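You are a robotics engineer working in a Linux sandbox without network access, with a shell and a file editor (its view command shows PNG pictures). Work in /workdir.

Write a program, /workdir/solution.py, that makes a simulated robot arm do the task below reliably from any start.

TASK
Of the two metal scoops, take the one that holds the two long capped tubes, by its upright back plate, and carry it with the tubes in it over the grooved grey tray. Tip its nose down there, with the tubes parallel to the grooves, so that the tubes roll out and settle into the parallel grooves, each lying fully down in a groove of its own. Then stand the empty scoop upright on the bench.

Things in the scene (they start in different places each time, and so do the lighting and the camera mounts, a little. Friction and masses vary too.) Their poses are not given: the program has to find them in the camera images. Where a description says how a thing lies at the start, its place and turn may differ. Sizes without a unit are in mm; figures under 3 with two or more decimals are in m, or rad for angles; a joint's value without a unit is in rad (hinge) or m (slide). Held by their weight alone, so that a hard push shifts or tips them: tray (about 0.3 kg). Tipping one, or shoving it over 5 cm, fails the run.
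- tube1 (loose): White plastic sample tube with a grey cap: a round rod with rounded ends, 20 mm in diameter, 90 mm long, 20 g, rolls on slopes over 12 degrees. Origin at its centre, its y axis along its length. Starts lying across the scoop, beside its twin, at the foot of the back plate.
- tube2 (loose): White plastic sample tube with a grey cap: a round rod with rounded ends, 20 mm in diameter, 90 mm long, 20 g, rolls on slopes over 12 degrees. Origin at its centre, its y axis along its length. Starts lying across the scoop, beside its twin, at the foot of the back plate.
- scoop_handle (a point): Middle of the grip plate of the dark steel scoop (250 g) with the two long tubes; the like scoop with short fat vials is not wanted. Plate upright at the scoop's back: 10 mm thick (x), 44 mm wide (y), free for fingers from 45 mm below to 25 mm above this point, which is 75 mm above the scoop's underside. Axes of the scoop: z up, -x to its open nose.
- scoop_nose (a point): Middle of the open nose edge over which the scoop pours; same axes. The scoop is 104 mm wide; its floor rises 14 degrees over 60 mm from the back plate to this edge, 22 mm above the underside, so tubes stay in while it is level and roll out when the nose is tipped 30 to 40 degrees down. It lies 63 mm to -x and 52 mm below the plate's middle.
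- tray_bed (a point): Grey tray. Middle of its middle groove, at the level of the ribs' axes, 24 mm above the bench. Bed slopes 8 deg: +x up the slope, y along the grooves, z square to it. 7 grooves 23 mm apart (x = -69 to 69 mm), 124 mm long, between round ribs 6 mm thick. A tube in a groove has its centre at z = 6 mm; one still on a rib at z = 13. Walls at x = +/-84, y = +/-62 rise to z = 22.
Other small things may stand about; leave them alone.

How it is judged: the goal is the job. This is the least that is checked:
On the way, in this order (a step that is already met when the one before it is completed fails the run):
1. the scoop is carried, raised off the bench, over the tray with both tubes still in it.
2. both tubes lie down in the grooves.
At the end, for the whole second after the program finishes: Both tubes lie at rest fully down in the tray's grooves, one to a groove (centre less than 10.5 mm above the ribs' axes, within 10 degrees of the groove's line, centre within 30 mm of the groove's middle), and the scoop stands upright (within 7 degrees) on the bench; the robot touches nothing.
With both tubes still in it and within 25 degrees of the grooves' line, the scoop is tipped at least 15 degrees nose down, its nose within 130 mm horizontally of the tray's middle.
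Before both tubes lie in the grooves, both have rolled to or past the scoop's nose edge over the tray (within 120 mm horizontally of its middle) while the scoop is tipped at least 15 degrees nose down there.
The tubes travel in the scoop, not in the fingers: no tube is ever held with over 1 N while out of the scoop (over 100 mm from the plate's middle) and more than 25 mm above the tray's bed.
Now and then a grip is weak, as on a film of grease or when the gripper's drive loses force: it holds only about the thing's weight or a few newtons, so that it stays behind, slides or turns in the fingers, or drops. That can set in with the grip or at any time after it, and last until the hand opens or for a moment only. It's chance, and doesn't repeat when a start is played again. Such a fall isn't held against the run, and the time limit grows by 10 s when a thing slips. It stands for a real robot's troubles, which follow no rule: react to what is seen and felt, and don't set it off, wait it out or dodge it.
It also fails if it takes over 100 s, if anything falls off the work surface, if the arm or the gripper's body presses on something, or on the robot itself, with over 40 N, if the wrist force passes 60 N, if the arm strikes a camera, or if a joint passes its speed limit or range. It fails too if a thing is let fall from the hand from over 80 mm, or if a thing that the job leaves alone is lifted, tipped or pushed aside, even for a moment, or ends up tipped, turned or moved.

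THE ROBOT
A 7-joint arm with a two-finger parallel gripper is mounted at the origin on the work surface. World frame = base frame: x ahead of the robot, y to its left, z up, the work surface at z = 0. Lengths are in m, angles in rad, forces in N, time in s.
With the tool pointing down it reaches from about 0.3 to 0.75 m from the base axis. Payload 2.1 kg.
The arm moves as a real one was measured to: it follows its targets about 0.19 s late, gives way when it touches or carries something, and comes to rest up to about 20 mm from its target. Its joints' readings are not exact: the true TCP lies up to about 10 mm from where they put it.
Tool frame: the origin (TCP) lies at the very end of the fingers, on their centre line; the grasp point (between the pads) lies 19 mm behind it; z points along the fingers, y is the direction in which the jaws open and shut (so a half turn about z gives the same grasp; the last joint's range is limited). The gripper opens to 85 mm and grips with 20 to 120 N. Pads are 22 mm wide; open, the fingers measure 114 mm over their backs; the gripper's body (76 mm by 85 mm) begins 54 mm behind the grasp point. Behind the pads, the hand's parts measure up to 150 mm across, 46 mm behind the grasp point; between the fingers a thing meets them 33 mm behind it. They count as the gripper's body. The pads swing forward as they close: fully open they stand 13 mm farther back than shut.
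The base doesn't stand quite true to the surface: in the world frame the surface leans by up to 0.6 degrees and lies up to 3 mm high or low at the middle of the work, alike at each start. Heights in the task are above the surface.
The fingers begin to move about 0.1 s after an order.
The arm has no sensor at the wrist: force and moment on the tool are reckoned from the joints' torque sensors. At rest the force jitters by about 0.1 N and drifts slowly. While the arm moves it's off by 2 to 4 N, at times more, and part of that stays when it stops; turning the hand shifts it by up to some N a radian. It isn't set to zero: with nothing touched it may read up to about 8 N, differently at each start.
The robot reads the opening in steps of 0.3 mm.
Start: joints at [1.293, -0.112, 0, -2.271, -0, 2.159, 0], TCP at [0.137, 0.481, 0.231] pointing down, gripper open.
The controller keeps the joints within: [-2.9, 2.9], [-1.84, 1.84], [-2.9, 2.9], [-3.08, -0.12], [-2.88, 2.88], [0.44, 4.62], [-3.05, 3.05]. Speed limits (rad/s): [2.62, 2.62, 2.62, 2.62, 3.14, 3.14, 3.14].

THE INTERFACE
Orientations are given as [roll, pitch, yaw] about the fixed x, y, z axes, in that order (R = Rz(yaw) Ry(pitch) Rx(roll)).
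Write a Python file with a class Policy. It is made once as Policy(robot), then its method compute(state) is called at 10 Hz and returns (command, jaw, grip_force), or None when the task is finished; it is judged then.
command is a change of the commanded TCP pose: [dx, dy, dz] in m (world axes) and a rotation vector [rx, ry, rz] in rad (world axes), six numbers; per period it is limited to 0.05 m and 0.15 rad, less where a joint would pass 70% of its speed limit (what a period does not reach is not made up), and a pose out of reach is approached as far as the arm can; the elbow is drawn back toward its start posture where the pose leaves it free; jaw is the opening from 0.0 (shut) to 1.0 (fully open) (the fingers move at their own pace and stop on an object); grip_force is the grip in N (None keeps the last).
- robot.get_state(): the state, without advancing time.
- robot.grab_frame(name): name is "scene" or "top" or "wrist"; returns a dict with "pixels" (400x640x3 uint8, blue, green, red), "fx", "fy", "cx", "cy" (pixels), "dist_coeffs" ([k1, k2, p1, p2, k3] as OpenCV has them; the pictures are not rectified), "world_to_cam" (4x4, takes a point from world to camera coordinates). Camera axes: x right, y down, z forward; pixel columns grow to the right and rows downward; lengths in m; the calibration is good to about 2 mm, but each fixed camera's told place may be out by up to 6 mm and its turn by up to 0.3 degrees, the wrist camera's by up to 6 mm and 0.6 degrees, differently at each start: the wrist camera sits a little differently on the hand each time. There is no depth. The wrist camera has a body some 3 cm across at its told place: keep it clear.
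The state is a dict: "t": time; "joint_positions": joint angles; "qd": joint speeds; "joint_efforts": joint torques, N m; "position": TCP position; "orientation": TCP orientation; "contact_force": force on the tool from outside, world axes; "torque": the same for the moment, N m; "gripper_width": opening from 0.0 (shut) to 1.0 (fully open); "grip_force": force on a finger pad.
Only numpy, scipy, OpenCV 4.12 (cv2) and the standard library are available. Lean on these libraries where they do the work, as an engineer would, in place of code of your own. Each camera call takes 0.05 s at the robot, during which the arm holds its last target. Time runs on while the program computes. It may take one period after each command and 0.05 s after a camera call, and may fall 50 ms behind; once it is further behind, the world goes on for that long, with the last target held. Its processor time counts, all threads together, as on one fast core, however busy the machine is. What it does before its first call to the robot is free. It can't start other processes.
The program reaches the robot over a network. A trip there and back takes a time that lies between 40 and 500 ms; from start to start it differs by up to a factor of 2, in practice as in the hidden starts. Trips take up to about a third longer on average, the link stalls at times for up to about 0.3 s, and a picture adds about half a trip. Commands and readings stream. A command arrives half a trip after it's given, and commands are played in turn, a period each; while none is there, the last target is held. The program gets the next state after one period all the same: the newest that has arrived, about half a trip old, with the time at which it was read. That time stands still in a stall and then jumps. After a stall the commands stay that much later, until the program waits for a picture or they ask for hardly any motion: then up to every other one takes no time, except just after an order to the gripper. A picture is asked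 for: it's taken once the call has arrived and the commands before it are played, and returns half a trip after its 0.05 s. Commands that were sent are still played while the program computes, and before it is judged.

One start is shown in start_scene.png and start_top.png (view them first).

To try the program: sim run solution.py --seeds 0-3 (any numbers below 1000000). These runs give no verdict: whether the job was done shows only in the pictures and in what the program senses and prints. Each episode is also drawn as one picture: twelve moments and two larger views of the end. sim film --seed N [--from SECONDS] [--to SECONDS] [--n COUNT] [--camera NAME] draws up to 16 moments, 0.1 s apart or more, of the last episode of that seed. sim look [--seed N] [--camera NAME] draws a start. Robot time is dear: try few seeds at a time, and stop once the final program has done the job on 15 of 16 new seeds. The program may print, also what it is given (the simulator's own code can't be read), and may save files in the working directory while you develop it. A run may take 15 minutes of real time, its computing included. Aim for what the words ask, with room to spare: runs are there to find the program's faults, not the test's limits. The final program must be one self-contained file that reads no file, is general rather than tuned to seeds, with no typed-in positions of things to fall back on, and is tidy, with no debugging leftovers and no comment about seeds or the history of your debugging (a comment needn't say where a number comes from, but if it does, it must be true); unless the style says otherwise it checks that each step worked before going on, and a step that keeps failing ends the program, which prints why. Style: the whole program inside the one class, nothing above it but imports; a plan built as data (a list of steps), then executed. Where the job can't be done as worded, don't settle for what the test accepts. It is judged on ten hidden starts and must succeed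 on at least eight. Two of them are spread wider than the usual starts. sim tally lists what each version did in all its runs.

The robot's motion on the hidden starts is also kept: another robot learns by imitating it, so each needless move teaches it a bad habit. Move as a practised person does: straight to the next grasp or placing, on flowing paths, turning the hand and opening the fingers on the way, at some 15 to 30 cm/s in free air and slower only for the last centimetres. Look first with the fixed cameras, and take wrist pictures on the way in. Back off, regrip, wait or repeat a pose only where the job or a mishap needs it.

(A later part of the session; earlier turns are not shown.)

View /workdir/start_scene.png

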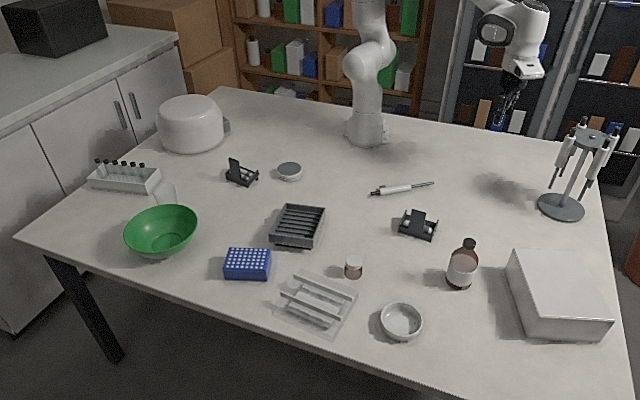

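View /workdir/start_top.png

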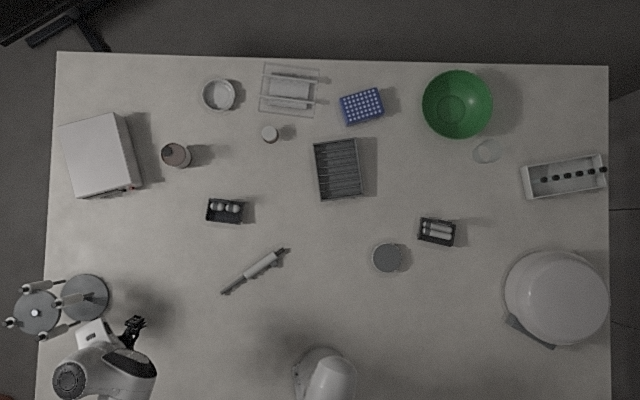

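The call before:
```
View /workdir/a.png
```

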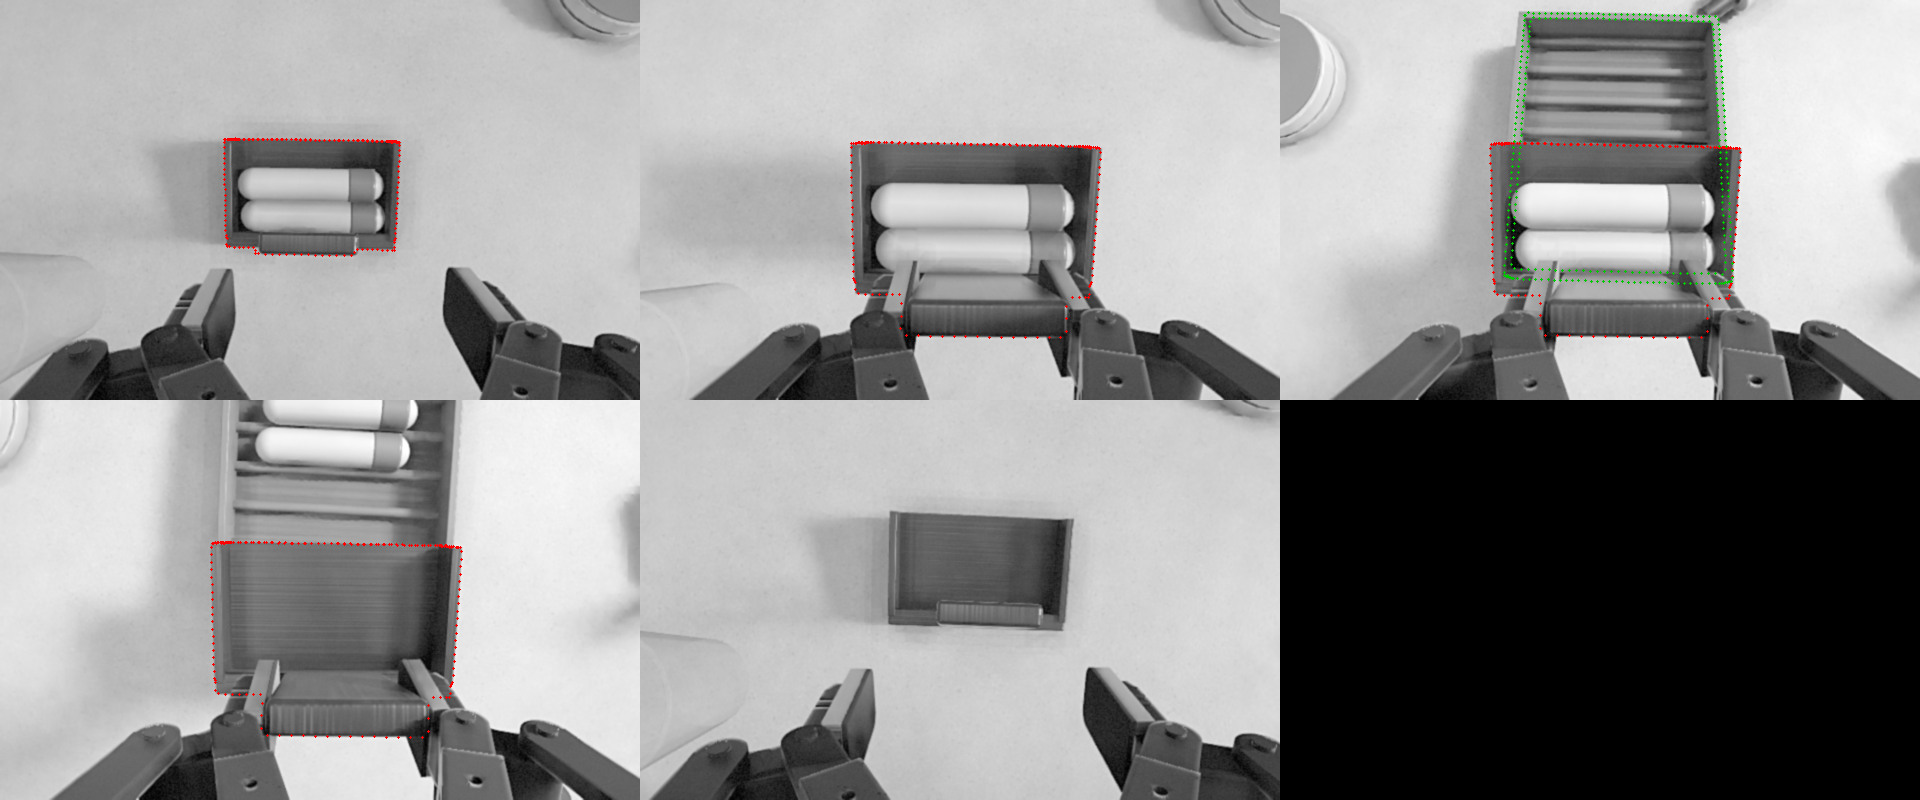

